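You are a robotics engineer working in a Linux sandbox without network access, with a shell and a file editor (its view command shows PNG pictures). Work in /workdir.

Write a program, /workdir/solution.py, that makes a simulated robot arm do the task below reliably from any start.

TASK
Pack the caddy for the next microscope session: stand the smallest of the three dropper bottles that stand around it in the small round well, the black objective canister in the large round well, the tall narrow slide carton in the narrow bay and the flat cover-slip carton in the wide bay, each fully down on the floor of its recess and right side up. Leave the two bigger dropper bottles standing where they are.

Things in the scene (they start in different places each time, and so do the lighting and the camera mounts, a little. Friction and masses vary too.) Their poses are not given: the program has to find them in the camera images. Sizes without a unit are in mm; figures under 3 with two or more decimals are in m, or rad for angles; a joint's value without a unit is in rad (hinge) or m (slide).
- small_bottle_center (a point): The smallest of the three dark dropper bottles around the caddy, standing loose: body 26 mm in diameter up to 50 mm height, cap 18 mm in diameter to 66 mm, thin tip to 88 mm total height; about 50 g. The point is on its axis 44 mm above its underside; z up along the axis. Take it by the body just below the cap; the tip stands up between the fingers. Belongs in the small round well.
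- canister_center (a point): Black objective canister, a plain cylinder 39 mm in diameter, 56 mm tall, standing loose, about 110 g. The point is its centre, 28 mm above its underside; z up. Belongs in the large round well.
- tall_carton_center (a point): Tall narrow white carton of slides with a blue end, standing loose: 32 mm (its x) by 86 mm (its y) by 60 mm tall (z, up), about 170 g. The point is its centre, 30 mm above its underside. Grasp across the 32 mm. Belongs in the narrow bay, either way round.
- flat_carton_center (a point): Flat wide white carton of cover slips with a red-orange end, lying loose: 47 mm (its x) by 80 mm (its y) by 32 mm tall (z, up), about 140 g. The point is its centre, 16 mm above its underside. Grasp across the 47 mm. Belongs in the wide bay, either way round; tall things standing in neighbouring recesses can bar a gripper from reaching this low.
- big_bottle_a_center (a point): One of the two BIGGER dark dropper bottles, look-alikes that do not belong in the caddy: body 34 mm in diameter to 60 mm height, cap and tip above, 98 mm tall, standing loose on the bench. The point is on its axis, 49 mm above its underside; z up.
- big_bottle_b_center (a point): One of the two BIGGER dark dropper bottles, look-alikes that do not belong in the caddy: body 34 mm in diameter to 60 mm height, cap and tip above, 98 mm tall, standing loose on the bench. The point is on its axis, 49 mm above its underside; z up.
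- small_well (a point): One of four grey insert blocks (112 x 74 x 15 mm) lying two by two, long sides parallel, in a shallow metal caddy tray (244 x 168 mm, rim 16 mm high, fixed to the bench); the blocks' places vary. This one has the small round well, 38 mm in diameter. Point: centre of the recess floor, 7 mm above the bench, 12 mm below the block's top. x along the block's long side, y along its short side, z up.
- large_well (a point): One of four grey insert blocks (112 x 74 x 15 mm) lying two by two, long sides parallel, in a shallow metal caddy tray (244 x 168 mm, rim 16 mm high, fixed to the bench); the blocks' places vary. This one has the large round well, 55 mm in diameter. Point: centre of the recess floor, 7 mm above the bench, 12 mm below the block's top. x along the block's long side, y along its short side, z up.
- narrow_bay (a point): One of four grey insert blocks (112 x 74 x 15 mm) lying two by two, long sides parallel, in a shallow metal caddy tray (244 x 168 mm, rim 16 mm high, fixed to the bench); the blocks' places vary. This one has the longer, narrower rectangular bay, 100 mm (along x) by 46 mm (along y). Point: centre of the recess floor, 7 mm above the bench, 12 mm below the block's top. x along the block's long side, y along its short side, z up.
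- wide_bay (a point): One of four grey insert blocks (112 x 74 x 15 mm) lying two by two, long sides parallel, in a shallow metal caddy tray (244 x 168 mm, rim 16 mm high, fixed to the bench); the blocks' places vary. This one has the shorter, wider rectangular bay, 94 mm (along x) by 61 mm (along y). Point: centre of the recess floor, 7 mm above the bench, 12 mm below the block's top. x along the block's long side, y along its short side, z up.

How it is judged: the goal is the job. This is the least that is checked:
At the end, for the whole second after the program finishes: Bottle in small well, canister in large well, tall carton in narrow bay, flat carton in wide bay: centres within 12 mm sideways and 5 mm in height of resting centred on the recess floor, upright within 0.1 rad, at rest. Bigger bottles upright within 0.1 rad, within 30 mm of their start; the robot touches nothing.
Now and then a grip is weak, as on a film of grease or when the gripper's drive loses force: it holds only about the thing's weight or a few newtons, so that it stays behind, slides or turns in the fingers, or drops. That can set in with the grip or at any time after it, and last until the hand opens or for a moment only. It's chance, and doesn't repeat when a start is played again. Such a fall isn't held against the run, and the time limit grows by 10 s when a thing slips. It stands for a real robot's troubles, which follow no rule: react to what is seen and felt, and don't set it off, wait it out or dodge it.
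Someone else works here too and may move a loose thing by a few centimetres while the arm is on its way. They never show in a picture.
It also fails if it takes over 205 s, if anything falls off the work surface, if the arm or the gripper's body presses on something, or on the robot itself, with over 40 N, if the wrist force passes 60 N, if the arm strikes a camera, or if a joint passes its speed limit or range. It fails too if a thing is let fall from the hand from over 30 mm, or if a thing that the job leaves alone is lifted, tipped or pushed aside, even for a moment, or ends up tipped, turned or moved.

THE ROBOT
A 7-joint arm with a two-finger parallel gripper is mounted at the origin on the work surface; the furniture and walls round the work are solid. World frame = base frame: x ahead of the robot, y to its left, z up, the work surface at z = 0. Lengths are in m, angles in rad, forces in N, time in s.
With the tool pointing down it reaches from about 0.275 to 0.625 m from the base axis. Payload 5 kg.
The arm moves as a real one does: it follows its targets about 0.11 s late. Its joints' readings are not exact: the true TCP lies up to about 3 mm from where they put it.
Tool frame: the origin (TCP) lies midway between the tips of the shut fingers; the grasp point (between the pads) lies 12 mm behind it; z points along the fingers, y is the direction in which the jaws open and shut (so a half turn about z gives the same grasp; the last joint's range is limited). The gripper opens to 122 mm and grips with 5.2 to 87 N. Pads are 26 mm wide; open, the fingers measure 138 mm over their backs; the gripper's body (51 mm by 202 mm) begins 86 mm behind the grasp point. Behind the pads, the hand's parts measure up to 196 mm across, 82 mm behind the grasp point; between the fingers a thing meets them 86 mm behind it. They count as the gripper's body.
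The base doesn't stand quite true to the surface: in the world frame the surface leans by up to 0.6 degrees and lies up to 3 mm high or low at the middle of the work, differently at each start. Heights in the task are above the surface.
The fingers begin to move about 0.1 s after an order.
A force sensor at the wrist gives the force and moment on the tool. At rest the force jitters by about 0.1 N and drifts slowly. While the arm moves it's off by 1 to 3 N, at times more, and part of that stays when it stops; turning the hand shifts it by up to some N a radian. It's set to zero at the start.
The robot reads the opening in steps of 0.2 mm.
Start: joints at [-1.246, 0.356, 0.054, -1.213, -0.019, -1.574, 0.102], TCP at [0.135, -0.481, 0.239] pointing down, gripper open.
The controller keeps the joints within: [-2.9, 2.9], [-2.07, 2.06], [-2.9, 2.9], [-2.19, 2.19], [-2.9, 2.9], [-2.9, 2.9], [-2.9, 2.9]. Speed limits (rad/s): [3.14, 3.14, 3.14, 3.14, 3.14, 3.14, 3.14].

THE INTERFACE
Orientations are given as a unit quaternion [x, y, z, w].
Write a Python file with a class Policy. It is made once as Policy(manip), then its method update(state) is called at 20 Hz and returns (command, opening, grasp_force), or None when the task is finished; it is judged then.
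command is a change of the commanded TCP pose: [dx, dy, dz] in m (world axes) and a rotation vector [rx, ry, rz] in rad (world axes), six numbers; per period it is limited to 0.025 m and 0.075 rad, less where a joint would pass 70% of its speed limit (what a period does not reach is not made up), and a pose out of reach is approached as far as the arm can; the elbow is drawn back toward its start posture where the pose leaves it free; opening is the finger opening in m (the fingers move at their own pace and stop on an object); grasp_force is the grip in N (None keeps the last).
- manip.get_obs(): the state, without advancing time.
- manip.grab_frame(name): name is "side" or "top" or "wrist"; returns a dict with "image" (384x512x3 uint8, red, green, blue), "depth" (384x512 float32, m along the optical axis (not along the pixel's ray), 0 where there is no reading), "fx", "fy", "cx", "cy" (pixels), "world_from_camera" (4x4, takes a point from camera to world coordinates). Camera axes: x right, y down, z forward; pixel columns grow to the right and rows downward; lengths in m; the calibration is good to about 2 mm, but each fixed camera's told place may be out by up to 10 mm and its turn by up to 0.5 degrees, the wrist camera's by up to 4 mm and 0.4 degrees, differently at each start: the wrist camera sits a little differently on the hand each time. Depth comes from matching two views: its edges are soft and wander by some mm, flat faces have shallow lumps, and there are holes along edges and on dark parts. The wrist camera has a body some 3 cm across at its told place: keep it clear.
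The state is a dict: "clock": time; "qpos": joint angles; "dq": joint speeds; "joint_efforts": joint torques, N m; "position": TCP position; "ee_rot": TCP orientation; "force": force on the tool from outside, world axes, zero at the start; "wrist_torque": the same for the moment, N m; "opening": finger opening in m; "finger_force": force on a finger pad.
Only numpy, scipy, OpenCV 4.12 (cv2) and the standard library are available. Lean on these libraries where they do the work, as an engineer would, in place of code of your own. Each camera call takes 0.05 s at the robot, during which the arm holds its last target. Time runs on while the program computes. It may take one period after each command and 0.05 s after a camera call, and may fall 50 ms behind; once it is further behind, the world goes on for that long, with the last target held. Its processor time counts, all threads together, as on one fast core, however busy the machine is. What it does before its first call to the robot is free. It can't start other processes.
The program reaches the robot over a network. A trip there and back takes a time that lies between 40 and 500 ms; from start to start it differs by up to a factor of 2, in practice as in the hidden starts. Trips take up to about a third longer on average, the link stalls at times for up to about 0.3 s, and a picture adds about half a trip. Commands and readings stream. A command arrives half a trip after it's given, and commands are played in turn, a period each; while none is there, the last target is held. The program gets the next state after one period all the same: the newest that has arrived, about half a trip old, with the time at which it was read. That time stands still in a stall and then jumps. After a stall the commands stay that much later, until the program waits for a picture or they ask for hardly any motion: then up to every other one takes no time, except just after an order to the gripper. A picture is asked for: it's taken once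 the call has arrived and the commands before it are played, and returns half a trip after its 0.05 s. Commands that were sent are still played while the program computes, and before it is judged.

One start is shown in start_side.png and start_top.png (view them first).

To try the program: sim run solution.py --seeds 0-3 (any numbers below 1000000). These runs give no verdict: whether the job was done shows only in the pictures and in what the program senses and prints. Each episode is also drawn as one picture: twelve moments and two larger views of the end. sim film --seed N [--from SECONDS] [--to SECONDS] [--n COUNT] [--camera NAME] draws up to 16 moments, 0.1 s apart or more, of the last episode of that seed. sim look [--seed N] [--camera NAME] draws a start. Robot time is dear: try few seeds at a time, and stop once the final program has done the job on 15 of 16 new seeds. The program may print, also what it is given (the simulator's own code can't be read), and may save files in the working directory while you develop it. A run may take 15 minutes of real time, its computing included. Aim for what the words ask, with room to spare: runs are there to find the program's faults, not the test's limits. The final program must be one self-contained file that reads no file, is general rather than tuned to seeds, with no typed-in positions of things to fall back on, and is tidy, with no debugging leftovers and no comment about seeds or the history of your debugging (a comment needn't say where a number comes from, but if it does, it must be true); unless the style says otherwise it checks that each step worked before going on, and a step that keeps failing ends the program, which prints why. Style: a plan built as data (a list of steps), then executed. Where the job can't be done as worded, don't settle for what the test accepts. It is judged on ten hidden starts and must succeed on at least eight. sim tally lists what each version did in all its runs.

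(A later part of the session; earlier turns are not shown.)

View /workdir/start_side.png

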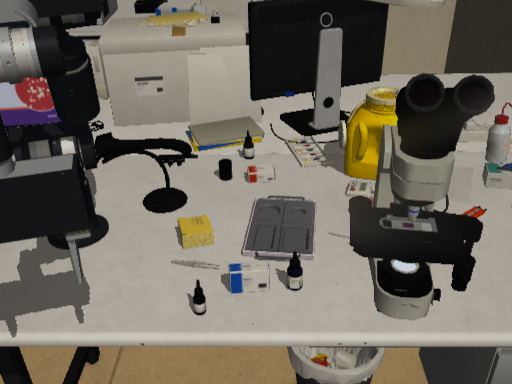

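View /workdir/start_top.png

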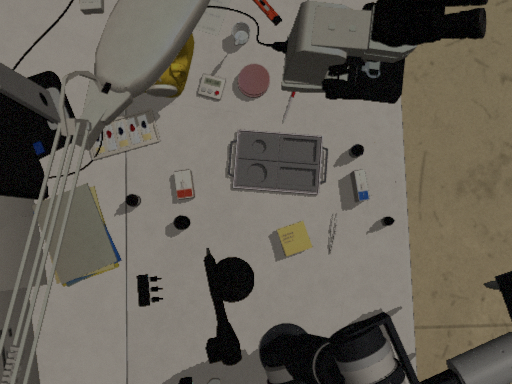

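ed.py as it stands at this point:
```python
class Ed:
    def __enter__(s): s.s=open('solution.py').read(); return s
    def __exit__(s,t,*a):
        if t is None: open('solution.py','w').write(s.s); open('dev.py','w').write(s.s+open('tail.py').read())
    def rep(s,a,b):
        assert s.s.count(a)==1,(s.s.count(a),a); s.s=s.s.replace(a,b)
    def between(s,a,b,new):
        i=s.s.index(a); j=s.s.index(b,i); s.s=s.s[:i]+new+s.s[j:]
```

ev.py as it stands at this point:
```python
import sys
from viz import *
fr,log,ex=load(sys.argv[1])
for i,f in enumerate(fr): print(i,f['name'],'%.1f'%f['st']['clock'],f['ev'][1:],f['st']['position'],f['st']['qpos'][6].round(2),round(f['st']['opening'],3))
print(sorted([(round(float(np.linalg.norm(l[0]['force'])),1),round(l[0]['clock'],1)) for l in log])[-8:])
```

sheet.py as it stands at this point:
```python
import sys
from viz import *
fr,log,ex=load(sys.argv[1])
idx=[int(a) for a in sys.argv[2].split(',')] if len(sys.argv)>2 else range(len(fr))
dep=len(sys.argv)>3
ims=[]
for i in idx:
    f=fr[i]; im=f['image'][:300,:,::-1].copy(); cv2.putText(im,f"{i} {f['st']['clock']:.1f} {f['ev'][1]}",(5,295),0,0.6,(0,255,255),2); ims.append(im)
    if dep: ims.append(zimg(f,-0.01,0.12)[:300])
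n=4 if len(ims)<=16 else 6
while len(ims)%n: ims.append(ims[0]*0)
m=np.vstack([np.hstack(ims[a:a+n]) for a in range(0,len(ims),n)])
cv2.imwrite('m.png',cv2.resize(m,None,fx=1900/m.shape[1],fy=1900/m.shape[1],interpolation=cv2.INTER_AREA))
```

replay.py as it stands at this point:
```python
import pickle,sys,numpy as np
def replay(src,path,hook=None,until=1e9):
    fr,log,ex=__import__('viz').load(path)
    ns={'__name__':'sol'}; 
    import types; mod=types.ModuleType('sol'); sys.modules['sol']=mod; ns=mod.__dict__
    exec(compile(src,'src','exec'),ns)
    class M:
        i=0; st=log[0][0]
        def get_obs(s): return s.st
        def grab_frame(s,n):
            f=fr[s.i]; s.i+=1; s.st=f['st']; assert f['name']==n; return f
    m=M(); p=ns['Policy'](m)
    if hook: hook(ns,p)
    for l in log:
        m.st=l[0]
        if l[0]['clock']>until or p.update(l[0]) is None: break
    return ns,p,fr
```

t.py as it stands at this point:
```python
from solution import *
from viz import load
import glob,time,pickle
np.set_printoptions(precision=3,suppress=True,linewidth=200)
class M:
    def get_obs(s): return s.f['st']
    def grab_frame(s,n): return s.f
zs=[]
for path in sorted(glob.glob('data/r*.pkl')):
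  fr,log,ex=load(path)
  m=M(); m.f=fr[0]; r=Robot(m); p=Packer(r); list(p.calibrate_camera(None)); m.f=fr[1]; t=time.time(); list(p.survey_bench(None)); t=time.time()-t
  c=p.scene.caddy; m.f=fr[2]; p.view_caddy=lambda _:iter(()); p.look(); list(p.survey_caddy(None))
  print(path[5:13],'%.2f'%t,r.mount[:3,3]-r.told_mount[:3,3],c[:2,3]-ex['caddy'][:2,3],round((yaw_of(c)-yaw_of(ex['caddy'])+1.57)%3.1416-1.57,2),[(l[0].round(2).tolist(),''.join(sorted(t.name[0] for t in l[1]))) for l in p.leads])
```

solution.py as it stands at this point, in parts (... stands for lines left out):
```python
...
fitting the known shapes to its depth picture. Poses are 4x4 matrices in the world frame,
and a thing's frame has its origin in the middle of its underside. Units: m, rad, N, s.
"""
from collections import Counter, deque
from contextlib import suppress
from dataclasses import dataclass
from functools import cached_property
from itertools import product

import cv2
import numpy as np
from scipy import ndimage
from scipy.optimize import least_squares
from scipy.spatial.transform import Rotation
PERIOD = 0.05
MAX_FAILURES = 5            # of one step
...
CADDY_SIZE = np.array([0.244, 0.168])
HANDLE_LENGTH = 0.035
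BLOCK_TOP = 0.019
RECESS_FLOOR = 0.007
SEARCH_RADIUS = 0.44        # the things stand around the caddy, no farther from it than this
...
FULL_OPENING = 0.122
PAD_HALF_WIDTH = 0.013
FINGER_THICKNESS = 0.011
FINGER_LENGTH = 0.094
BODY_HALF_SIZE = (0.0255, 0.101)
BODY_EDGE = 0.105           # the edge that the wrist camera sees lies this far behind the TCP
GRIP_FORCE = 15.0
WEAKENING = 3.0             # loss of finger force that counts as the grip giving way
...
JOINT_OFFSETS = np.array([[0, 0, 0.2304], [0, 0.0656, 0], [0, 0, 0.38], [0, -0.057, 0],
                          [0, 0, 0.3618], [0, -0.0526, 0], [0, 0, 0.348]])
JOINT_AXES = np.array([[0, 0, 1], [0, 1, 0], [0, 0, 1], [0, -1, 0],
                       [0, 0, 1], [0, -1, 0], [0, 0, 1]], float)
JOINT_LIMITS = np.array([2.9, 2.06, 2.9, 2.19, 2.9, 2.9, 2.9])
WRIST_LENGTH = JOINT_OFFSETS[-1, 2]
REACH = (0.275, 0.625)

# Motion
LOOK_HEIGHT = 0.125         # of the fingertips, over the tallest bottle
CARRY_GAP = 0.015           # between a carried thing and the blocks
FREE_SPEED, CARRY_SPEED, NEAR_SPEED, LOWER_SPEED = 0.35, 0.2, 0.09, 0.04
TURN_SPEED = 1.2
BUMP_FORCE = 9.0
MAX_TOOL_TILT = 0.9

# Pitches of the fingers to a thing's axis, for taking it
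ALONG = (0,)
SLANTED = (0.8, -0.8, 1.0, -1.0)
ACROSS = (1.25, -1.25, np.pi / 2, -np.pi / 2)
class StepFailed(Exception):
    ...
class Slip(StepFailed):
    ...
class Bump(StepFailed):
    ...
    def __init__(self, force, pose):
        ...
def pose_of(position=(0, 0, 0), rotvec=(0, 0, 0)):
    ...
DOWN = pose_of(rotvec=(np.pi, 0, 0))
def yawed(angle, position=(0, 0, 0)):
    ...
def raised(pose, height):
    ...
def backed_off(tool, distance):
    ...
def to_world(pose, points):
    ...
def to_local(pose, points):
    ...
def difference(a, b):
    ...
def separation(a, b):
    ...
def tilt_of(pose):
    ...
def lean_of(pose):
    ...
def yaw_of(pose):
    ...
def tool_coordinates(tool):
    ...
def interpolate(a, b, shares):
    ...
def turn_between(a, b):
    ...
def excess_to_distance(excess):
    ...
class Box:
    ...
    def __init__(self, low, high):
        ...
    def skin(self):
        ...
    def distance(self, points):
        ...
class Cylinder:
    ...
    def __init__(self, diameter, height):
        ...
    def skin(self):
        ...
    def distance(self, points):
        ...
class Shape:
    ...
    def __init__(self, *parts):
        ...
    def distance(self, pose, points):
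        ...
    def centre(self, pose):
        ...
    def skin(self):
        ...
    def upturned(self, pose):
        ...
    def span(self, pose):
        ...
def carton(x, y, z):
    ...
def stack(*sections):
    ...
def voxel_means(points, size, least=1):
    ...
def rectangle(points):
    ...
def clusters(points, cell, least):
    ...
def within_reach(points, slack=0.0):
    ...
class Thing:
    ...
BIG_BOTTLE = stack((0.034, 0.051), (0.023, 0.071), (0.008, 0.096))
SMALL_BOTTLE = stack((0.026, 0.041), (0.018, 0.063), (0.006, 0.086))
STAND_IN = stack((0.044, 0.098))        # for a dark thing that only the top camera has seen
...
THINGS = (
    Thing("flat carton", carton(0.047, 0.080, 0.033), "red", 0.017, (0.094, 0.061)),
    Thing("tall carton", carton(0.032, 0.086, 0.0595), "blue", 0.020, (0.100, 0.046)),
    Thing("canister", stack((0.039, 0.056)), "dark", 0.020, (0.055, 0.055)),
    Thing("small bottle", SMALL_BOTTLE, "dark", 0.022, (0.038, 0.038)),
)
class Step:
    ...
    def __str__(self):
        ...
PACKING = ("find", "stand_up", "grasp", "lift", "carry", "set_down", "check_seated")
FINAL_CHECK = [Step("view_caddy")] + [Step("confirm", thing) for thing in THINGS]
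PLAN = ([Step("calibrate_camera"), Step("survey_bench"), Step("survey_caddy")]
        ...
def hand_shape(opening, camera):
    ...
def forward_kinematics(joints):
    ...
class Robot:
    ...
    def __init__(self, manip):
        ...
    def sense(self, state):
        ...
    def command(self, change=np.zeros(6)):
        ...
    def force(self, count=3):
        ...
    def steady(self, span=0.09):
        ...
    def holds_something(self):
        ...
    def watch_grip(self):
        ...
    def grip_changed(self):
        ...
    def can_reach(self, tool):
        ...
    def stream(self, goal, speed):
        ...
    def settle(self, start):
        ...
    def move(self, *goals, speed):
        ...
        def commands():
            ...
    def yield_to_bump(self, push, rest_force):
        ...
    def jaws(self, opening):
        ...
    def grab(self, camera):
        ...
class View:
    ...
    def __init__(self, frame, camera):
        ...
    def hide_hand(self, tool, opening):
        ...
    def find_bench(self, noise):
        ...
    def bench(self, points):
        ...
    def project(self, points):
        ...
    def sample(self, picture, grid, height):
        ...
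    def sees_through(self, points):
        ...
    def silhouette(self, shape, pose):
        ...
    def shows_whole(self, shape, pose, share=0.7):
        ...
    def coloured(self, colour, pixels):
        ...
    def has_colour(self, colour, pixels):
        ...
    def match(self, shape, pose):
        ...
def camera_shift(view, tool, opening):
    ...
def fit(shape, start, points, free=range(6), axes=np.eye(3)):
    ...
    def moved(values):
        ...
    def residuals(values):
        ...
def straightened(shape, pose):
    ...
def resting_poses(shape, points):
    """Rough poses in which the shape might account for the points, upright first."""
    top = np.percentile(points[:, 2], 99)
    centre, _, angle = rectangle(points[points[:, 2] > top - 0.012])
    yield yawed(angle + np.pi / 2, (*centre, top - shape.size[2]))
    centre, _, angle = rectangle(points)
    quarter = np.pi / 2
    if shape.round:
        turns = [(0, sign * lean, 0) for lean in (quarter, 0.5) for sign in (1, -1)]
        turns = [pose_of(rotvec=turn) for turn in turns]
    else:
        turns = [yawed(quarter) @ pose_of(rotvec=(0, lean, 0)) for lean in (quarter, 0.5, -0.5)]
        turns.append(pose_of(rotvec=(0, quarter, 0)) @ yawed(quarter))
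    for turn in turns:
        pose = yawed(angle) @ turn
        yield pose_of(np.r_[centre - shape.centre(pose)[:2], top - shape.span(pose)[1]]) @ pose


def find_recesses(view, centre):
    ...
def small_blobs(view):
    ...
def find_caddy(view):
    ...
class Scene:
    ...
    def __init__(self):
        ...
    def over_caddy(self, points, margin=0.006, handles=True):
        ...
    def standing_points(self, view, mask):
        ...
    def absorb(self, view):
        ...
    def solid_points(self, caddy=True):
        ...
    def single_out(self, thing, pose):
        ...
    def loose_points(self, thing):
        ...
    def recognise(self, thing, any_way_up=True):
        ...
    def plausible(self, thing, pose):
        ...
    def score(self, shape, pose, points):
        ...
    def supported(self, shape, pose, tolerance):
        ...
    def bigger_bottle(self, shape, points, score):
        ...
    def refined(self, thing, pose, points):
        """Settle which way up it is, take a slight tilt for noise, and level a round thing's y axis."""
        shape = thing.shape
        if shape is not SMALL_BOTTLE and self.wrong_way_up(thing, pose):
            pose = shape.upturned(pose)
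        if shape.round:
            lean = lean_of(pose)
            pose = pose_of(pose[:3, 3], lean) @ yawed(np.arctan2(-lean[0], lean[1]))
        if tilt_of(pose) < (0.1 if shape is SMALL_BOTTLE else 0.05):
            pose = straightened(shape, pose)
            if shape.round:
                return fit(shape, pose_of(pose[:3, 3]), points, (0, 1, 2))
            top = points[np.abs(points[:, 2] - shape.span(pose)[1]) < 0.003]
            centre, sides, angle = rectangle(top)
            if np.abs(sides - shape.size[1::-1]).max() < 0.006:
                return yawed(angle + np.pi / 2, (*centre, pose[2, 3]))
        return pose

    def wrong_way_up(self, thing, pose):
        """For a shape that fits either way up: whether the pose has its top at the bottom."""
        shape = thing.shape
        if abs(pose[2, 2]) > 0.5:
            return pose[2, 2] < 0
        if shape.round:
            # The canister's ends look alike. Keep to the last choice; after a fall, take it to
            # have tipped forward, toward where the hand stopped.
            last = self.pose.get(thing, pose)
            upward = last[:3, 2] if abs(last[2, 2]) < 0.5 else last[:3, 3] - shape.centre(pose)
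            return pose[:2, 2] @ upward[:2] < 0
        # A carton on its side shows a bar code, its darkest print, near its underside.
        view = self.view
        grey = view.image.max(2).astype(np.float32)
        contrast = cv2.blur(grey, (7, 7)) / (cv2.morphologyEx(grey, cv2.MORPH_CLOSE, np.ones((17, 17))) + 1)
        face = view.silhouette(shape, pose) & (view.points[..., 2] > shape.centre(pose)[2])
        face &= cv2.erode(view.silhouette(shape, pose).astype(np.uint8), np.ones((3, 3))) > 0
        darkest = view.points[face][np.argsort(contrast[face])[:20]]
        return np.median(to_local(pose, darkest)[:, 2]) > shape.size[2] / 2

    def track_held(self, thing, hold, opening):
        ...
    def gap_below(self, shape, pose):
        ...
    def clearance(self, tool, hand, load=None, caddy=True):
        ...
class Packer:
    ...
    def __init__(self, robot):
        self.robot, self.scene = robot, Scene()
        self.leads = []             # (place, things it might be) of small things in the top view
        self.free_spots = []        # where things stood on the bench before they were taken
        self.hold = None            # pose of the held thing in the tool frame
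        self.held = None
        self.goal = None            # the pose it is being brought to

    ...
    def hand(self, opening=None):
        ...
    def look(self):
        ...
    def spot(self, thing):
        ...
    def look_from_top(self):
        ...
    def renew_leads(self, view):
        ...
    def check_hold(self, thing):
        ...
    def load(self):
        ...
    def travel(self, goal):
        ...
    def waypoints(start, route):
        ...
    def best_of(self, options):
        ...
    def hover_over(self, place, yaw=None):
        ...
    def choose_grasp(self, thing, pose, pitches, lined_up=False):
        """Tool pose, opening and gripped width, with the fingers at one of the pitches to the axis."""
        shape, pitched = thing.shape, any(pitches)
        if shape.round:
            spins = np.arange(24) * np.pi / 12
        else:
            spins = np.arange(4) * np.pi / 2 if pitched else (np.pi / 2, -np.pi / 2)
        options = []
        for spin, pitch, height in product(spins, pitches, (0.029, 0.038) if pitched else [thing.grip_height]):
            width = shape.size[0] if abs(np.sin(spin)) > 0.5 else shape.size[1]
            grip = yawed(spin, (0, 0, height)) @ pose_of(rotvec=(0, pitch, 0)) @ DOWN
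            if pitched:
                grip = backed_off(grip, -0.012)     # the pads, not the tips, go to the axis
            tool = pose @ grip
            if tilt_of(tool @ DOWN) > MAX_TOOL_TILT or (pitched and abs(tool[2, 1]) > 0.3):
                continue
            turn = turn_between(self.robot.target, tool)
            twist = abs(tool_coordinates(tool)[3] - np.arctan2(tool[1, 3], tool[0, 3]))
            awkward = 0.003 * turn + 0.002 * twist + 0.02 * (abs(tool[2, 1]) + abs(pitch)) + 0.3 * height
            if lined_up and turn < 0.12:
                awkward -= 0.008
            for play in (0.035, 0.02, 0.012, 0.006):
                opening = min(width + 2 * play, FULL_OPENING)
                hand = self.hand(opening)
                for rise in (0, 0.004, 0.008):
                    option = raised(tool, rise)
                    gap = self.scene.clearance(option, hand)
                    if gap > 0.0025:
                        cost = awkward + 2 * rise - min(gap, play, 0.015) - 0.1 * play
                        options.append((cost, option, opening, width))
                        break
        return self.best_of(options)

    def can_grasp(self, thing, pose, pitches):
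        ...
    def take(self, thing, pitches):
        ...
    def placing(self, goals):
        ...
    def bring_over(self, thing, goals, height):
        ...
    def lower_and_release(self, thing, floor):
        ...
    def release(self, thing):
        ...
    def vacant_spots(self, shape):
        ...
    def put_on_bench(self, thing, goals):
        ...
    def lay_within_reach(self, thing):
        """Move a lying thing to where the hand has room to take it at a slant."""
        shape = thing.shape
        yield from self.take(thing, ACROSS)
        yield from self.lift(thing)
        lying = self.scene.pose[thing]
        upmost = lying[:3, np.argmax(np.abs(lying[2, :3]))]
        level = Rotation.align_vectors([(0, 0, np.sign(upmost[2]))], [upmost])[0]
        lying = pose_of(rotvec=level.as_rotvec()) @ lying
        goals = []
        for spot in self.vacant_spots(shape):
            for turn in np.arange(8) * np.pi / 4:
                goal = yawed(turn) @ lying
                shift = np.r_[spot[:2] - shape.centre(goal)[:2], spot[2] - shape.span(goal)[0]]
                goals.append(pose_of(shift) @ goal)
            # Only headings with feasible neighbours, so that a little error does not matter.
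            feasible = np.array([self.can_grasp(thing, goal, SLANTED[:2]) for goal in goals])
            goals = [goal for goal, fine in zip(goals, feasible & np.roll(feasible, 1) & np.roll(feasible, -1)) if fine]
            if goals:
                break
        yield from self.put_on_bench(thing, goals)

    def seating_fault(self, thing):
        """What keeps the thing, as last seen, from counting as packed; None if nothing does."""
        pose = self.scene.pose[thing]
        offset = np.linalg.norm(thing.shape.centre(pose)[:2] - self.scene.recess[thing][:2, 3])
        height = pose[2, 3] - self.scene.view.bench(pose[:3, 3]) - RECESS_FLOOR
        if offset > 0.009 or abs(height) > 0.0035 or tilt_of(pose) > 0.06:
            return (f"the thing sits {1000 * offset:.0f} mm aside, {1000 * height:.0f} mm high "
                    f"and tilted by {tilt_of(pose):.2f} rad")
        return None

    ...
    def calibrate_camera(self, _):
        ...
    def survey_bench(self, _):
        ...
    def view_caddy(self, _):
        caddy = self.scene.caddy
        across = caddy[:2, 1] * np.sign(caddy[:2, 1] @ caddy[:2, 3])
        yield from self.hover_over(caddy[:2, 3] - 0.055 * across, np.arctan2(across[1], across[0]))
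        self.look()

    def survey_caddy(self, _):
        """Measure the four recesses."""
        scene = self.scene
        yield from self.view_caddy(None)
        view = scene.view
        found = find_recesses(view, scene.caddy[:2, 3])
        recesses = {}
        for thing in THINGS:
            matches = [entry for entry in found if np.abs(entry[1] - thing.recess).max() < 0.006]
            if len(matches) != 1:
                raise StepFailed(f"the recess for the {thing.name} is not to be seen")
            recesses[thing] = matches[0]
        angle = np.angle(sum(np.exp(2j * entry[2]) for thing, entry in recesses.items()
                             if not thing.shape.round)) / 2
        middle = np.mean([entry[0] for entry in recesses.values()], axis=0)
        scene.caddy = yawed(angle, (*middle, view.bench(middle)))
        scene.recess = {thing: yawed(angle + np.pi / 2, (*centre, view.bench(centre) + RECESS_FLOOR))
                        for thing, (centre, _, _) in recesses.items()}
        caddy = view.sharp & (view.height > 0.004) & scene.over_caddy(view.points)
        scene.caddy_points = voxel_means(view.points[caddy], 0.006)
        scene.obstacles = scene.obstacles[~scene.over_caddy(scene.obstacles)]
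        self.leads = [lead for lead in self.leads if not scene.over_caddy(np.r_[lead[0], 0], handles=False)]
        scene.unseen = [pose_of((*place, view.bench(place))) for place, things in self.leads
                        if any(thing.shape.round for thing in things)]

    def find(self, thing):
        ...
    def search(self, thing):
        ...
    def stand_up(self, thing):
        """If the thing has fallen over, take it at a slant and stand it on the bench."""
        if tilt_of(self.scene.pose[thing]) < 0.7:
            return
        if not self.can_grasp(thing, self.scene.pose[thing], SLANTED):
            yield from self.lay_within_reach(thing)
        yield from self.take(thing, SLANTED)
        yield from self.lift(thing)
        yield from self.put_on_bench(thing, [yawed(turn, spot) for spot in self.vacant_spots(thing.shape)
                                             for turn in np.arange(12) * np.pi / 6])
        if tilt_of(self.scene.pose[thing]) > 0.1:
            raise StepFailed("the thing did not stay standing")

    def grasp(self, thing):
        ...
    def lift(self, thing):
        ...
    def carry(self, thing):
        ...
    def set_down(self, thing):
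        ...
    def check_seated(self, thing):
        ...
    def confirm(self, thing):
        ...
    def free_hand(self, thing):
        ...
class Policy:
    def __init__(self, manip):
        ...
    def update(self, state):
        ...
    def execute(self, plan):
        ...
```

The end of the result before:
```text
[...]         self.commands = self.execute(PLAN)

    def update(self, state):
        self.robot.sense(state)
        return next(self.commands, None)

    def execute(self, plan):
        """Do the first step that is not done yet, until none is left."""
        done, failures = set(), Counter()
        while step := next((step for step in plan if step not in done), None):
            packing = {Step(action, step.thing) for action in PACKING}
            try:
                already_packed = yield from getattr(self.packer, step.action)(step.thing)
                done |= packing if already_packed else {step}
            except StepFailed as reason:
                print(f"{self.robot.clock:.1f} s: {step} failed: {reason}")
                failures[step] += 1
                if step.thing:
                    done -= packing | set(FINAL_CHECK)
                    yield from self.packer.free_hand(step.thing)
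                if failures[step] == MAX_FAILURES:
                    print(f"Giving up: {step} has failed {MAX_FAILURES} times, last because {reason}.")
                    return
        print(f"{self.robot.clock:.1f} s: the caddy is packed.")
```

```bash
cd /workdir; python3 - <<'E'
from ed import Ed
with Ed() as e:
    e.rep('caddy[:2, 3] - 0.055 * across','caddy[:2, 3] - 0.06 * across')
    e.rep('''            if len(matches) != 1:
''','''            if len(matches) != 1:
                if (closer := find_caddy(view)) is not None:
                    scene.caddy = closer        # for a better view at the next try
''')
    e.rep('TURN_SPEED = 1.2','TURN_SPEED = 1.1')
    e.rep('''        if tilt_of(self.scene.pose[thing]) < 0.7:
            return
        if not self.can_grasp(thing, self.scene.pose[thing], SLANTED):
''','''        pose = self.scene.pose[thing]
        if tilt_of(pose) < 0.1 or (tilt_of(pose) < 0.7 and self.can_grasp(thing, pose, ALONG)):
            return
        if not self.can_grasp(thing, pose, SLANTED):
''')
    e.rep('''        options = []
        for spin, pitch, height in product(spins, pitches, (0.029, 0.038) if pitched else [thing.grip_height]):
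''','''        heights = np.minimum((0.029, 0.038), shape.size[2] - 0.015) if pitched else [thing.grip_height]
        options = []
        for spin, pitch, height in product(spins, pitches, heights):
''')
    e.between('        contrast = cv2.blur(grey','        darkest =','''        paper = cv2.morphologyEx(grey, cv2.MORPH_CLOSE, np.ones((17, 17)))
        contrast = cv2.blur(grey, (7, 7)) / (paper + 1)
        face = cv2.erode(view.silhouette(shape, pose).astype(np.uint8), np.ones((3, 3))) > 0
        face &= view.points[..., 2] > shape.centre(pose)[2]
''')
    e.rep('''            goals = [goal for goal, fine in zip(goals, feasible & np.roll(feasible, 1) & np.roll(feasible, -1)) if fine]
''','''            goals = list(compress(goals, feasible & np.roll(feasible, 1) & np.roll(feasible, -1)))
''')
    e.rep('from itertools import product','from itertools import compress, product')
    e.rep('''        self.hold = None            # pose of the held thing in the tool frame
        self.held = None
''','''        self.held = None            # the thing in the hand
        self.hold = None            # its pose in the tool frame
''')
E
rm -f data/r21* data/r220*
(cat dev.py; echo "SALT=0; WHICH=['flat carton','small bottle']"; cat drop.py) > dev2.py; (cat dev.py; echo "SALT=3; WHICH=['tall carton','small bottle']"; cat drop.py | sed 's/12,55/12,40/') > dev3.py;  (sim run dev2.py --seeds 8; sim run dev3.py --seeds 12-14) | grep -v -e 'seat\[' -e '> set_d' -e '> check' -e 'turn 0.000.*ff 1[45]'
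```

```text
seed 8: ran (108.82 s, 4.97 s of it while the program computed)
  peaks (forces smoothed over 0.04 s; joint_speed as a share of its limit): {'wrist_N': 6.08, 'joint_speed': 0.47}; upsets: ['small_bottle was moved 16 mm at 26.2 s']
  printed:
    0.9 > survey_caddy 
    5.5 > find flat carton
    8.7 > grasp flat carton
    15.6 > carry flat carton
    17.6 DROP at [ 0.476  -0.0187  0.0502]
    18.8 s: while carrying the flat carton, the grip gave way
    19.3 s: carry (flat carton) failed: the thing is no longer in the fingers
    21.6 > find flat carton
    25.0 > find tall carton
    27.8 > grasp tall carton
    34.3 > carry tall carton
    43.2 > find canister
    54.2 > grasp canister
    61.2 > carry canister
    70.1 > find small bottle
    72.9 > grasp small bottle
    80.9 > carry small bottle
    83.2 DROP at [ 0.5477 -0.019   0.1044]
    84.9 s: while carrying the small bottle, the grip gave way
    85.3 s: carry (small bottle) failed: the thing is no longer in the fingers
    87.7 > find small bottle
    89.3 > grasp small bottle
    98.1 > carry small bottle
    107.3 s: the caddy is packed.
    saved data/r2216091.pkl
seed 8 drawn, picture: /workdir/pics/film_22_8.png
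1 run
seed 12: ran (194.43 s, 20.44 s of it while the program computed)
  peaks (forces smoothed over 0.04 s; joint_speed as a share of its limit): {'wrist_N': 23.97, 'joint_speed': 0.44}
  printed:
    0.8 > survey_caddy 
    5.7 > find flat carton
    8.7 > grasp flat carton
    15.5 > carry flat carton
    22.5 > find tall carton
    26.1 > grasp tall carton
    33.0 > carry tall carton
    34.8 DROP at [ 0.4607 -0.0307  0.0546]
    36.3 s: while carrying the tall carton, the grip gave way
       hold[13] d [ 8.9 -0.  23.2] turn 0.142 c [ 9.6 -0.  13.1] match 0.92 op 31.7 ff 14.5
    36.9 s: carry (tall carton) failed: the thing has slid down through the fingers
    40.0 > find tall carton
    43.9 > grasp tall carton
    52.4 > carry tall carton
    58.4 > find canister
    65.7 > grasp canister
    73.1 > carry canister
    82.6 > find small bottle
    88.1 > grasp small bottle
    95.1 > carry small bottle
    96.1 DROP at [ 0.3384 -0.2772  0.1064]
    97.5 s: while carrying the small bottle, the grip gave way
    98.0 s: carry (small bottle) failed: the thing is no longer in the fingers
    100.7 > find small bottle
    123.6 s: stand_up (small bottle) failed: the hand has no room or reach there
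    124.8 > find small bottle
    133.2 s: stand_up (small bottle) failed: the hand has no room or reach there
    141.8 > find small bottle
    150.1 s: stand_up (small bottle) failed: the hand has no room or reach there
    158.8 > find small bottle
    167.2 s: stand_up (small bottle) failed: the hand has no room or reach there
    175.8 > find small bottle
    184.0 s: stand_up (small bottle) failed: the hand has no room or reach there
    Giving up: stand_up (small bottle) has failed 5 times, last because the hand has no room or reach there.
    saved data/r2217816.pkl
seed 13: ran (192.22 s, 7.35 s of it while the program computed)
  peaks (forces smoothed over 0.04 s; joint_speed as a share of its limit): {'wrist_N': 11.69, 'joint_speed': 0.48}; upsets: ['small_bottle was moved 32 mm at 3.4 s']
  printed:
    0.9 > survey_caddy 
    5.9 > find flat carton
    8.7 > grasp flat carton
    15.6 > carry flat carton
    24.3 > find tall carton
    28.1 > grasp tall carton
    35.1 > carry tall carton
    37.1 DROP at [ 0.5078 -0.0764  0.0831]
    38.5 s: while carrying the tall carton, the grip gave way
    39.0 s: carry (tall carton) failed: the thing is no longer in the fingers
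    41.8 > find tall carton
    90.1 > grasp tall carton
    96.8 > carry tall carton
    104.4 > find canister
    115.8 > grasp canister
    123.0 > carry canister
    131.3 > find small bottle
    134.1 > grasp small bottle
    141.3 > carry small bottle
    142.1 DROP at [ 0.5166 -0.1395  0.0552]
    143.5 s: while carrying the small bottle, the grip gave way
    144.1 s: carry (small bottle) failed: the thing is no longer in the fingers
    146.6 > find small bottle
    170.2 > grasp small bottle
    177.4 > carry small bottle
    186.3 s: confirm (tall carton) failed: the thing sits 1 mm aside, -0 mm high and tilted by 0.06 rad
    186.3 > find tall carton
    190.6 s: the caddy is packed.
    saved data/r2217702.pkl
seed 14: ran (148.72 s, 5.87 s of it while the program computed)
  peaks (forces smoothed over 0.04 s; joint_speed as a share of its limit): {'wrist_N': 4.85, 'joint_speed': 0.57}
  printed:
    1.2 > survey_caddy 
    6.0 > find flat carton
    8.7 > grasp flat carton
    16.1 > carry flat carton
    24.3 > find tall carton
    28.8 > grasp tall carton
    36.3 > carry tall carton
    38.3 DROP at [0.5689 0.0915 0.0521]
    39.9 s: while carrying the tall carton, the grip gave way
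    40.5 s: carry (tall carton) failed: the thing has slid down through the fingers
    43.4 > find tall carton
    46.9 > grasp tall carton
    56.0 > carry tall carton
    62.6 > find canister
    66.2 > grasp canister
    74.2 > carry canister
    82.3 > find small bottle
    86.0 > grasp small bottle
    94.1 > carry small bottle
    96.2 DROP at [ 0.5562 -0.0449  0.1057]
    97.8 s: while carrying the small bottle, the grip gave way
    98.4 s: carry (small bottle) failed: the thing is no longer in the fingers
    101.4 > find small bottle
    128.8 > grasp small bottle
    136.7 > carry small bottle
    147.0 s: the caddy is packed.
    saved data/r2217388.pkl
seed 12 drawn, picture: /workdir/pics/film_25_12.png
seed 13 drawn, picture: /workdir/pics/film_25_13.png
seed 14 drawn, picture: /workdir/pics/film_25_14.png
3 run
```

```bash
cd /workdir; python3 ev.py data/r2217816.pkl | tail -18; python3 sheet.py data/r2217816.pkl 13,14,15,16,33,34,35,36,37,38,39,40,41,42,43,44; python3 ev.py data/r2217702.pkl | sed -n 12,45p
```

View /workdir/m.png

View /workdir/pics/film_25_13.png

```text
44 wrist 133.2 ('lift', 'small bottle') [ 0.3241 -0.2739  0.0409] -0.41 0.024
45 wrist 136.9 ('lift', 'small bottle') [ 0.3241 -0.2739  0.0409] -0.41 0.024
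46 wrist 143.4 ('find', 'small bottle') [ 0.3216 -0.2642  0.1251] -0.26 0.122
47 wrist 145.5 ('stand_up', 'small bottle') [ 0.3235 -0.2724  0.044 ] -0.41 0.096
48 wrist 147.4 ('stand_up', 'small bottle') [ 0.3233 -0.2735  0.0057] -0.41 0.096
49 wrist 150.1 ('lift', 'small bottle') [ 0.3233 -0.2734  0.0402] -0.41 0.024
50 wrist 153.9 ('lift', 'small bottle') [ 0.3233 -0.2735  0.0403] -0.41 0.024
51 wrist 160.4 ('find', 'small bottle') [ 0.3222 -0.2639  0.1251] -0.26 0.122
52 wrist 162.4 ('stand_up', 'small bottle') [ 0.3243 -0.2727  0.0443] -0.41 0.096
53 wrist 164.5 ('stand_up', 'small bottle') [ 0.3236 -0.2729  0.0057] -0.41 0.096
54 wrist 167.2 ('lift', 'small bottle') [ 0.3236 -0.273   0.0402] -0.41 0.024
55 wrist 170.9 ('lift', 'small bottle') [ 0.3236 -0.273   0.0402] -0.41 0.024
56 wrist 177.3 ('find', 'small bottle') [ 0.3234 -0.2638  0.1251] -0.26 0.122
57 wrist 179.4 ('stand_up', 'small bottle') [ 0.3251 -0.2721  0.0442] -0.4 0.096
58 wrist 181.4 ('stand_up', 'small bottle') [ 0.3242 -0.2726  0.0056] -0.4 0.096
59 wrist 184.0 ('lift', 'small bottle') [ 0.3241 -0.2727  0.0402] -0.4 0.024
60 wrist 187.8 ('lift', 'small bottle') [ 0.3241 -0.2727  0.0402] -0.4 0.024
[(23.2, 38.0), (23.3, 37.9), (23.4, 38.0), (23.5, 37.9), (23.7, 36.1), (23.7, 37.8), (24.1, 36.1), (24.7, 36.0)]
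11 wrist 32.4 ('grasp', 'tall carton') [ 0.4435 -0.2283  0.0187] -0.4 0.102
12 wrist 35.1 ('lift', 'tall carton') [ 0.4443 -0.2286  0.0531] -0.41 0.03
13 wrist 39.0 ('carry', 'tall carton') [ 0.5377 -0.0045  0.0831] -0.92 0.024
14 wrist 39.7 ('carry', 'tall carton') [ 0.5377 -0.0046  0.0831] -0.92 0.024
15 wrist 44.6 ('find', 'tall carton') [ 0.5173 -0.005   0.1651] 0.07 0.122
16 wrist 47.3 ('stand_up', 'tall carton') [ 0.4783 -0.0313  0.074 ] 1.2 0.098
17 wrist 49.8 ('stand_up', 'tall carton') [ 0.4896 -0.0463  0.0264] 1.18 0.098
18 wrist 52.0 ('lift', 'tall carton') [ 0.4895 -0.0461  0.0425] 1.17 0.086
19 wrist 59.3 ('lift', 'tall carton') [0.4509 0.2662 0.0424] -1.92 0.086
20 wrist 67.4 ('lift', 'tall carton') [0.4366 0.2528 0.1251] 0.3 0.122
21 wrist 72.2 ('lift', 'tall carton') [0.4718 0.24   0.0549] 1.0 0.122
22 wrist 74.6 ('lift', 'tall carton') [0.4466 0.2716 0.0155] 0.99 0.122
23 wrist 77.2 ('lift', 'tall carton') [0.4466 0.2716 0.05  ] 1.03 0.086
24 wrist 81.1 ('lift', 'tall carton') [0.4541 0.2616 0.0539] 2.48 0.086
25 wrist 90.1 ('lift', 'tall carton') [0.4362 0.2528 0.1256] 0.39 0.122
26 wrist 91.9 ('grasp', 'tall carton') [0.4544 0.2637 0.0783] 0.62 0.102
27 wrist 94.1 ('grasp', 'tall carton') [0.4548 0.2634 0.0198] 0.62 0.102
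28 wrist 96.8 ('lift', 'tall carton') [0.4551 0.2637 0.0528] 0.61 0.03
29 wrist 100.6 ('carry', 'tall carton') [0.5749 0.0842 0.0522] -1.19 0.03
30 wrist 104.3 ('check_seated', 'tall carton') [0.5751 0.0852 0.0855] -1.22 0.05
31 wrist 108.5 ('find', 'canister') [ 0.5454 -0.1922  0.125 ] -0.11 0.122
32 wrist 112.0 ('find', 'canister') [0.3446 0.2746 0.125 ] 0.46 0.122
33 wrist 115.8 ('find', 'canister') [ 0.3227 -0.261   0.125 ] -0.31 0.122
34 wrist 118.0 ('grasp', 'canister') [ 0.328  -0.2816  0.0733] -0.16 0.109
35 wrist 120.2 ('grasp', 'canister') [ 0.3278 -0.2828  0.0187] -0.15 0.109
36 wrist 123.0 ('lift', 'canister') [ 0.3286 -0.2833  0.0532] -0.12 0.039
37 wrist 127.2 ('carry', 'canister') [0.4992 0.0911 0.053 ] 0.9 0.039
38 wrist 131.2 ('check_seated', 'canister') [0.4994 0.0909 0.0825] 0.88 0.057
39 wrist 134.1 ('find', 'small bottle') [ 0.5214 -0.2307  0.1252] -0.11 0.122
40 wrist 135.9 ('grasp', 'small bottle') [ 0.538  -0.2391  0.1019] -0.05 0.096
41 wrist 138.5 ('grasp', 'small bottle') [ 0.5387 -0.2381  0.0203] -0.05 0.096
42 wrist 141.3 ('lift', 'small bottle') [ 0.5388 -0.238   0.0548] -0.05 0.024
43 wrist 144.1 ('carry', 'small bottle') [ 0.4982 -0.0602  0.0562] 0.31 0.018
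44 wrist 144.5 ('carry', 'small bottle') [ 0.498  -0.0594  0.0553] 0.31 0.018
```

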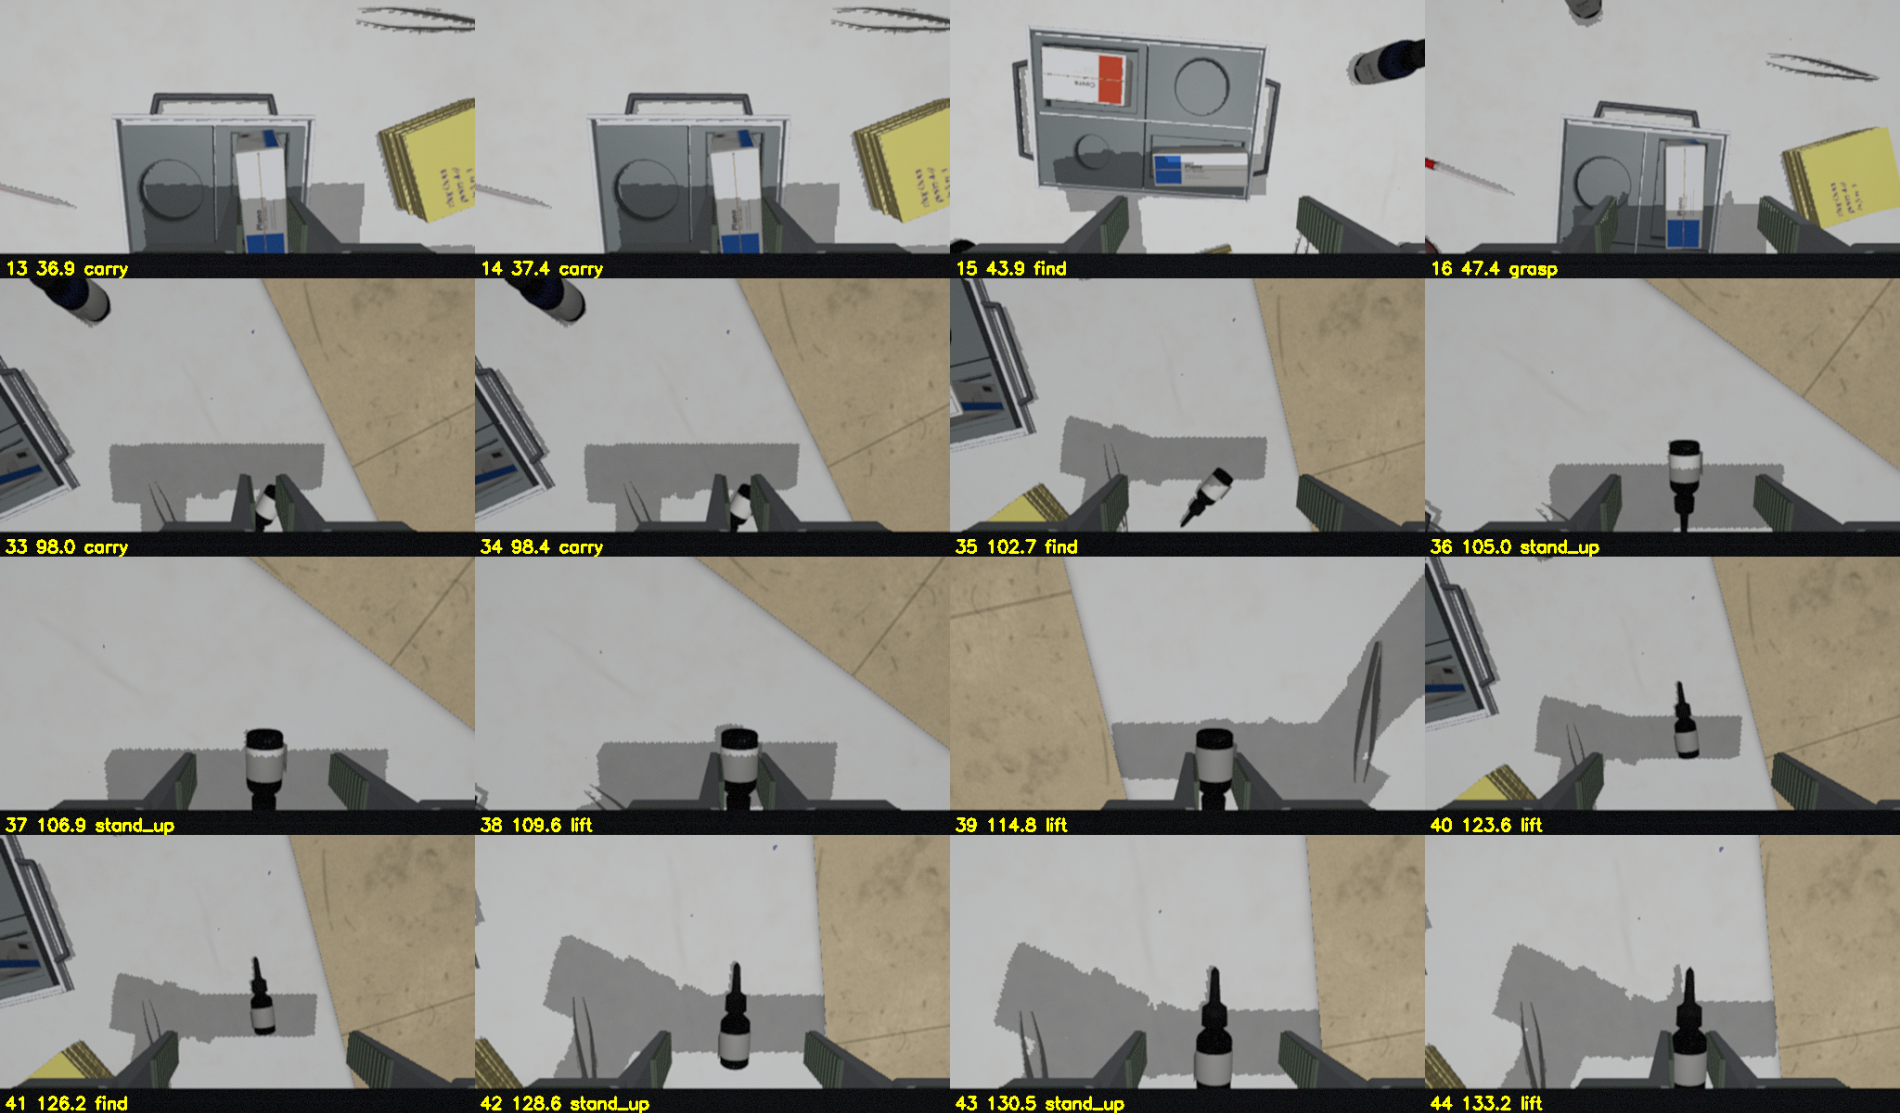

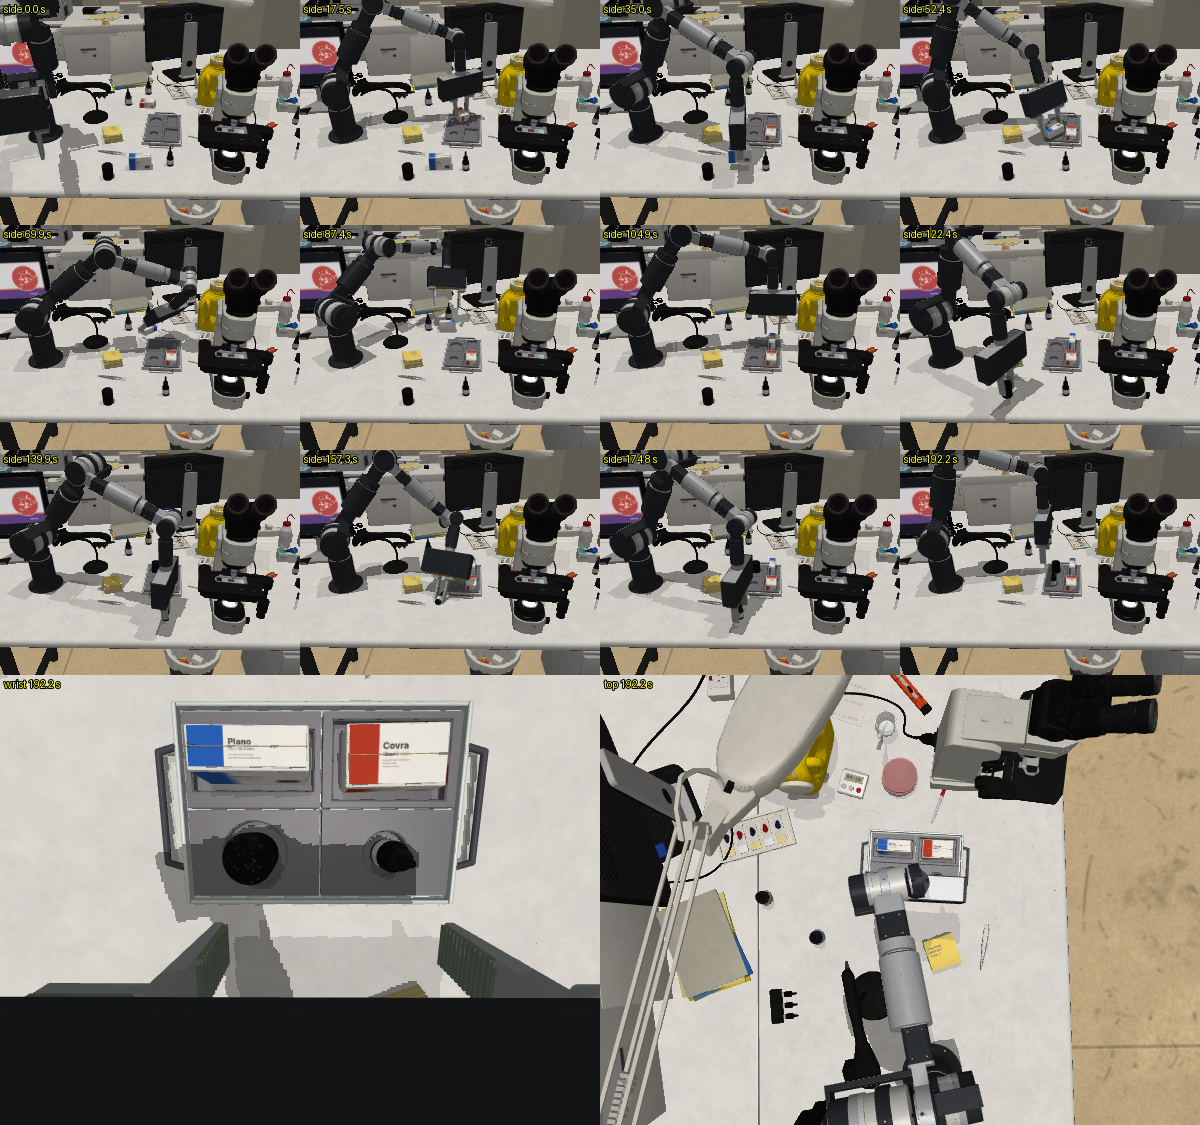

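```bash
cd /workdir; cat > t.py <<'E'
from replay import *
import io,contextlib,time
with contextlib.redirect_stdout(io.StringIO()): ns,p,fr=replay(open('dev3.py').read(),'data/r2217816.pkl',None,123.65)
globals().update({k:v for k,v in ns.items() if not k.startswith('_')})
P=p.packer; th=THINGS[3]; q=P.scene.pose[th]; r=P.robot; print(q,r.state['qpos'],P.free_spots)
def reach(tool):
    joints = np.array(r.state["qpos"]); o=[]
    for pose in interpolate(r.pose, tool, np.minimum(np.arange(1, 13) / 8, 1)):
        reached, jacobian = forward_kinematics(joints)
        inverse = np.linalg.pinv(jacobian)
        drift = (np.eye(7) - inverse @ jacobian) @ (r.posture - joints)
        joints = joints + inverse @ difference(reached, pose) + 0.2 * drift; o.append(joints)
    return np.round(o[7],2),np.round(o[-1],2)
for pitch in (0.8,1.0):
  for spin,sg in ((0,1),(0,-1),(np.pi,1),(np.pi,-1)):
    tool=q@yawed(spin,(0,0,0.029))@pose_of(rotvec=(0,sg*pitch,0))@DOWN@pose_of((0,0,0.012))
    if tilt_of(tool@DOWN)>0.9: continue
    print(pitch*sg,round(spin),tool[:3,3],'tilt %.2f'%tilt_of(tool@DOWN),[round(float(1000*P.scene.clearance(raised(tool,x),P.hand(o))),1) for o in (0.05,0.038) for x in (0,0.004,0.008)],P.robot.can_reach(tool),reach(tool))
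    pts=P.scene.solid_points(); d=P.hand(0.05).distance(raised(tool,0.008),pts); print('   ',pts[d.argmin()],d.min())
E
python3 t.py
```

```text
[[-0.0191  0.2018  0.9792  0.2952]
 [ 0.0039  0.9794 -0.2018 -0.2669]
 [-0.9998 -0.     -0.0195  0.0138]
 [ 0.      0.      0.      1.    ]] [-0.6233  0.1964  0.0503 -1.7403 -0.0105 -1.205  -0.2277] [array([0.4637, 0.2658, 0.0003]), array([ 0.4358, -0.2143,  0.0025]), array([ 0.3509,  0.2747, -0.0006]), array([ 0.339 , -0.2773,  0.0011])]
-0.8 0 [ 0.3152 -0.271   0.0048] tilt 0.79 [-6.3, -2.3, 1.7, -6.3, -2.3, 1.7] True (array([-0.64,  0.97,  0.35, -1.17, -0.38, -1.84, -0.06]), array([-0.64,  0.98,  0.34, -1.17, -0.38, -1.84, -0.07]))
    [ 0.5543 -0.2026  0.0983] 0.06367751107391106
0.8 3 [ 0.3152 -0.271   0.0048] tilt 0.79 [-6.3, -2.3, 1.7, -6.3, -2.3, 1.7] True (array([-0.31,  1.1 , -0.28, -1.02, -0.01, -1.79,  2.8 ]), array([-0.3 ,  1.13, -0.34, -0.99,  0.05, -1.8 ,  2.76]))
    [ 0.5543 -0.2026  0.0983] 0.06367751107391106
-1.0 0 [ 0.317  -0.2714  0.0033] tilt 0.59 [-5.8, -1.8, 2.2, -5.8, -1.8, 2.2] True (array([-0.69,  0.79,  0.33, -1.39, -0.33, -1.6 , -0.08]), array([-0.68,  0.8 ,  0.33, -1.38, -0.33, -1.6 , -0.08]))
    [ 0.3322 -0.1487  0.009 ] 0.08753177766965073
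1.0 3 [ 0.317  -0.2714  0.0033] tilt 0.59 [-5.8, -1.8, 2.2, -5.8, -1.8, 2.2] True (array([-0.31,  0.92, -0.28, -1.23,  0.02, -1.56,  2.79]), array([-0.28,  0.96, -0.36, -1.21,  0.09, -1.57,  2.74]))
    [ 0.3322 -0.1487  0.009 ] 0.08753177766965073
```

```bash
cd /workdir; python3 - <<'E'
from ed import Ed
with Ed() as e:
    e.rep('''        if shape.round:
            spins = np.arange(24) * np.pi / 12
        else:
''','''        if shape.round:
            spins = (0, np.pi) if pitched else np.arange(24) * np.pi / 12
        else:
''')
    e.rep('''            for play in (0.035''','''            # The hand may stay a little high, as long as the pads still reach past the axis.
            highest = 0.008 + pitched * PAD_HALF_WIDTH * np.sin(tilt_of(tool @ DOWN)) / 2
            for play in (0.035''')
    e.rep('for rise in (0, 0.004, 0.008):','for rise in np.arange(0, highest + 0.0005, 0.002):')
    e.rep('if tilt_of(pose) < (0.1 if shape is SMALL_BOTTLE else 0.05):','if tilt_of(pose) < 0.09:')
    e.rep('or tilt_of(pose) > 0.06:','or tilt_of(pose) > 0.09:')
    e.rep('''            centre, sides, angle = rectangle(top)
            if np.abs(sides - shape.size[1::-1]).max() < 0.006:
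                return yawed(angle + np.pi / 2, (*centre, pose[2, 3]))
''','''            if len(top) > 100:
                centre, sides, angle = rectangle(top)
                if np.abs(sides - shape.size[1::-1]).max() < 0.006:
                    return yawed(angle + np.pi / 2, (*centre, np.median(top[:, 2]) - shape.size[2]))
''')
E
(cat dev.py; echo "SALT=3; WHICH=['tall carton','small bottle']"; cat drop.py | sed 's/12,55/12,40/') > dev3.py;(cat dev.py; echo "SALT=5; WHICH=['flat carton','canister']"; cat drop.py | sed 's/12,55/12,36/') > dev2.py; (sim run dev3.py --seeds 12;  sim run dev2.py --seeds 15-16)| grep -v -e 'seat\[' -e '> set_d' -e '> check' -e 'turn 0.000.*ff 1[45]'
```

```text
seed 12: ran (169.87 s, 8.16 s of it while the program computed)
  peaks (forces smoothed over 0.04 s; joint_speed as a share of its limit): {'wrist_N': 6.01, 'joint_speed': 0.49}
  printed:
    0.8 > survey_caddy 
    5.7 > find flat carton
    8.8 > grasp flat carton
    15.5 > carry flat carton
    22.6 > find tall carton
    26.1 > grasp tall carton
    33.3 > carry tall carton
    34.4 DROP at [ 0.4493 -0.1149  0.0549]
    35.7 s: while carrying the tall carton, the grip gave way
       hold[13] d [16.7 -0.  14.7] turn 0.090 c [17.1 -0.   4.7] match 0.99 op 29.9 ff 8.8
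    36.2 s: carry (tall carton) failed: the thing has slid down through the fingers
       hold[14] d [ 0.   0.  -0.2] turn 0.000 c [17.1  0.   4.5] match 0.99 op 29.9 ff 8.8
    38.5 > find tall carton
    41.2 > grasp tall carton
    49.0 > carry tall carton
    55.1 > find canister
    62.7 > grasp canister
    69.7 > carry canister
    79.9 > find small bottle
    85.3 > grasp small bottle
    92.1 > carry small bottle
    94.4 DROP at [ 0.3925 -0.127   0.1072]
    95.6 s: while carrying the small bottle, the grip gave way
    96.1 s: carry (small bottle) failed: the thing is no longer in the fingers
    98.6 > find small bottle
    109.8 s: find (small bottle) failed: the thing is nowhere to be seen
    109.8 > find small bottle
    124.3 s: find (small bottle) failed: the thing is nowhere to be seen
    124.3 > find small bottle
    138.8 s: find (small bottle) failed: the thing is nowhere to be seen
    138.8 > find small bottle
    153.3 s: find (small bottle) failed: the thing is nowhere to be seen
    153.3 > find small bottle
    168.3 s: find (small bottle) failed: the thing is nowhere to be seen
    Giving up: find (small bottle) has failed 5 times, last because the thing is nowhere to be seen.
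    saved data/r2219584.pkl
seed 12 drawn, picture: /workdir/pics/film_26_12.png
1 run
seed 15: ran (134.89 s, 3.98 s of it while the program computed)
  peaks (forces smoothed over 0.04 s; joint_speed as a share of its limit): {'wrist_N': 6.72, 'joint_speed': 0.44}
  printed:
    0.9 > survey_caddy 
    5.6 > find flat carton
    8.4 > grasp flat carton
    15.2 > carry flat carton
    16.1 DROP at [ 0.4505 -0.1621  0.0475]
    18.0 s: while carrying the flat carton, the grip gave way
    18.6 s: carry (flat carton) failed: the thing is no longer in the fingers
    20.9 > find flat carton
    23.6 > grasp flat carton
    30.4 > carry flat carton
    37.0 > find tall carton
    40.9 > grasp tall carton
       hold[18] d [ 0.  -0.  31.6] turn 0.000 c [-0.1 -0.  21.8] match 0.99 op 29.9 ff 8.3
    48.2 s: lift (tall carton) failed: the thing slid 32 mm and turned 0.00 rad
       hold[19] d [0.  0.  0.1] turn 0.000 c [-0.1 -0.  22. ] match 0.99 op 29.9 ff 8.3
    50.5 > find tall carton
    52.5 > grasp tall carton
    59.5 > carry tall carton
    67.4 > find canister
    79.8 > grasp canister
    87.1 > carry canister
    89.0 DROP at [ 0.3913 -0.1486  0.0818]
    90.4 s: while carrying the canister, the grip gave way
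    90.9 s: carry (canister) failed: the thing is no longer in the fingers
    93.1 > find canister
    95.4 > grasp canister
    102.8 > carry canister
    110.8 > find small bottle
    113.5 > grasp small bottle
    120.8 > carry small bottle
    133.1 s: the caddy is packed.
    saved data/r2220714.pkl
seed 16: ran (119.72 s, 3.91 s of it while the program computed)
  peaks (forces smoothed over 0.04 s; joint_speed as a share of its limit): {'wrist_N': 9.18, 'joint_speed': 0.45}; upsets: ['small_bottle was moved 20 mm at 3.2 s']
  printed:
    0.8 > survey_caddy 
    5.5 > find flat carton
    8.2 > grasp flat carton
    15.0 > carry flat carton
    16.4 DROP at [ 0.5235 -0.0265  0.0531]
    18.3 s: while carrying the flat carton, the grip gave way
    18.8 s: carry (flat carton) failed: the thing is no longer in the fingers
    21.3 > find flat carton
    24.2 > grasp flat carton
    31.7 > carry flat carton
    38.3 > find tall carton
    41.8 > grasp tall carton
    49.1 > carry tall carton
    56.9 > find canister
    65.1 > grasp canister
    72.2 > carry canister
    73.6 DROP at [ 0.4802 -0.1969  0.0564]
    75.4 s: while carrying the canister, the grip gave way
    75.9 s: carry (canister) failed: the thing has slid down through the fingers
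    78.2 > find canister
    80.1 > grasp canister
    88.2 > carry canister
    95.1 > find small bottle
    98.7 > grasp small bottle
    106.6 > carry small bottle
    118.2 s: the caddy is packed.
    saved data/r2220490.pkl
seed 15 drawn, picture: /workdir/pics/film_28_15.png
seed 16 drawn, picture: /workdir/pics/film_28_16.png
2 run
```

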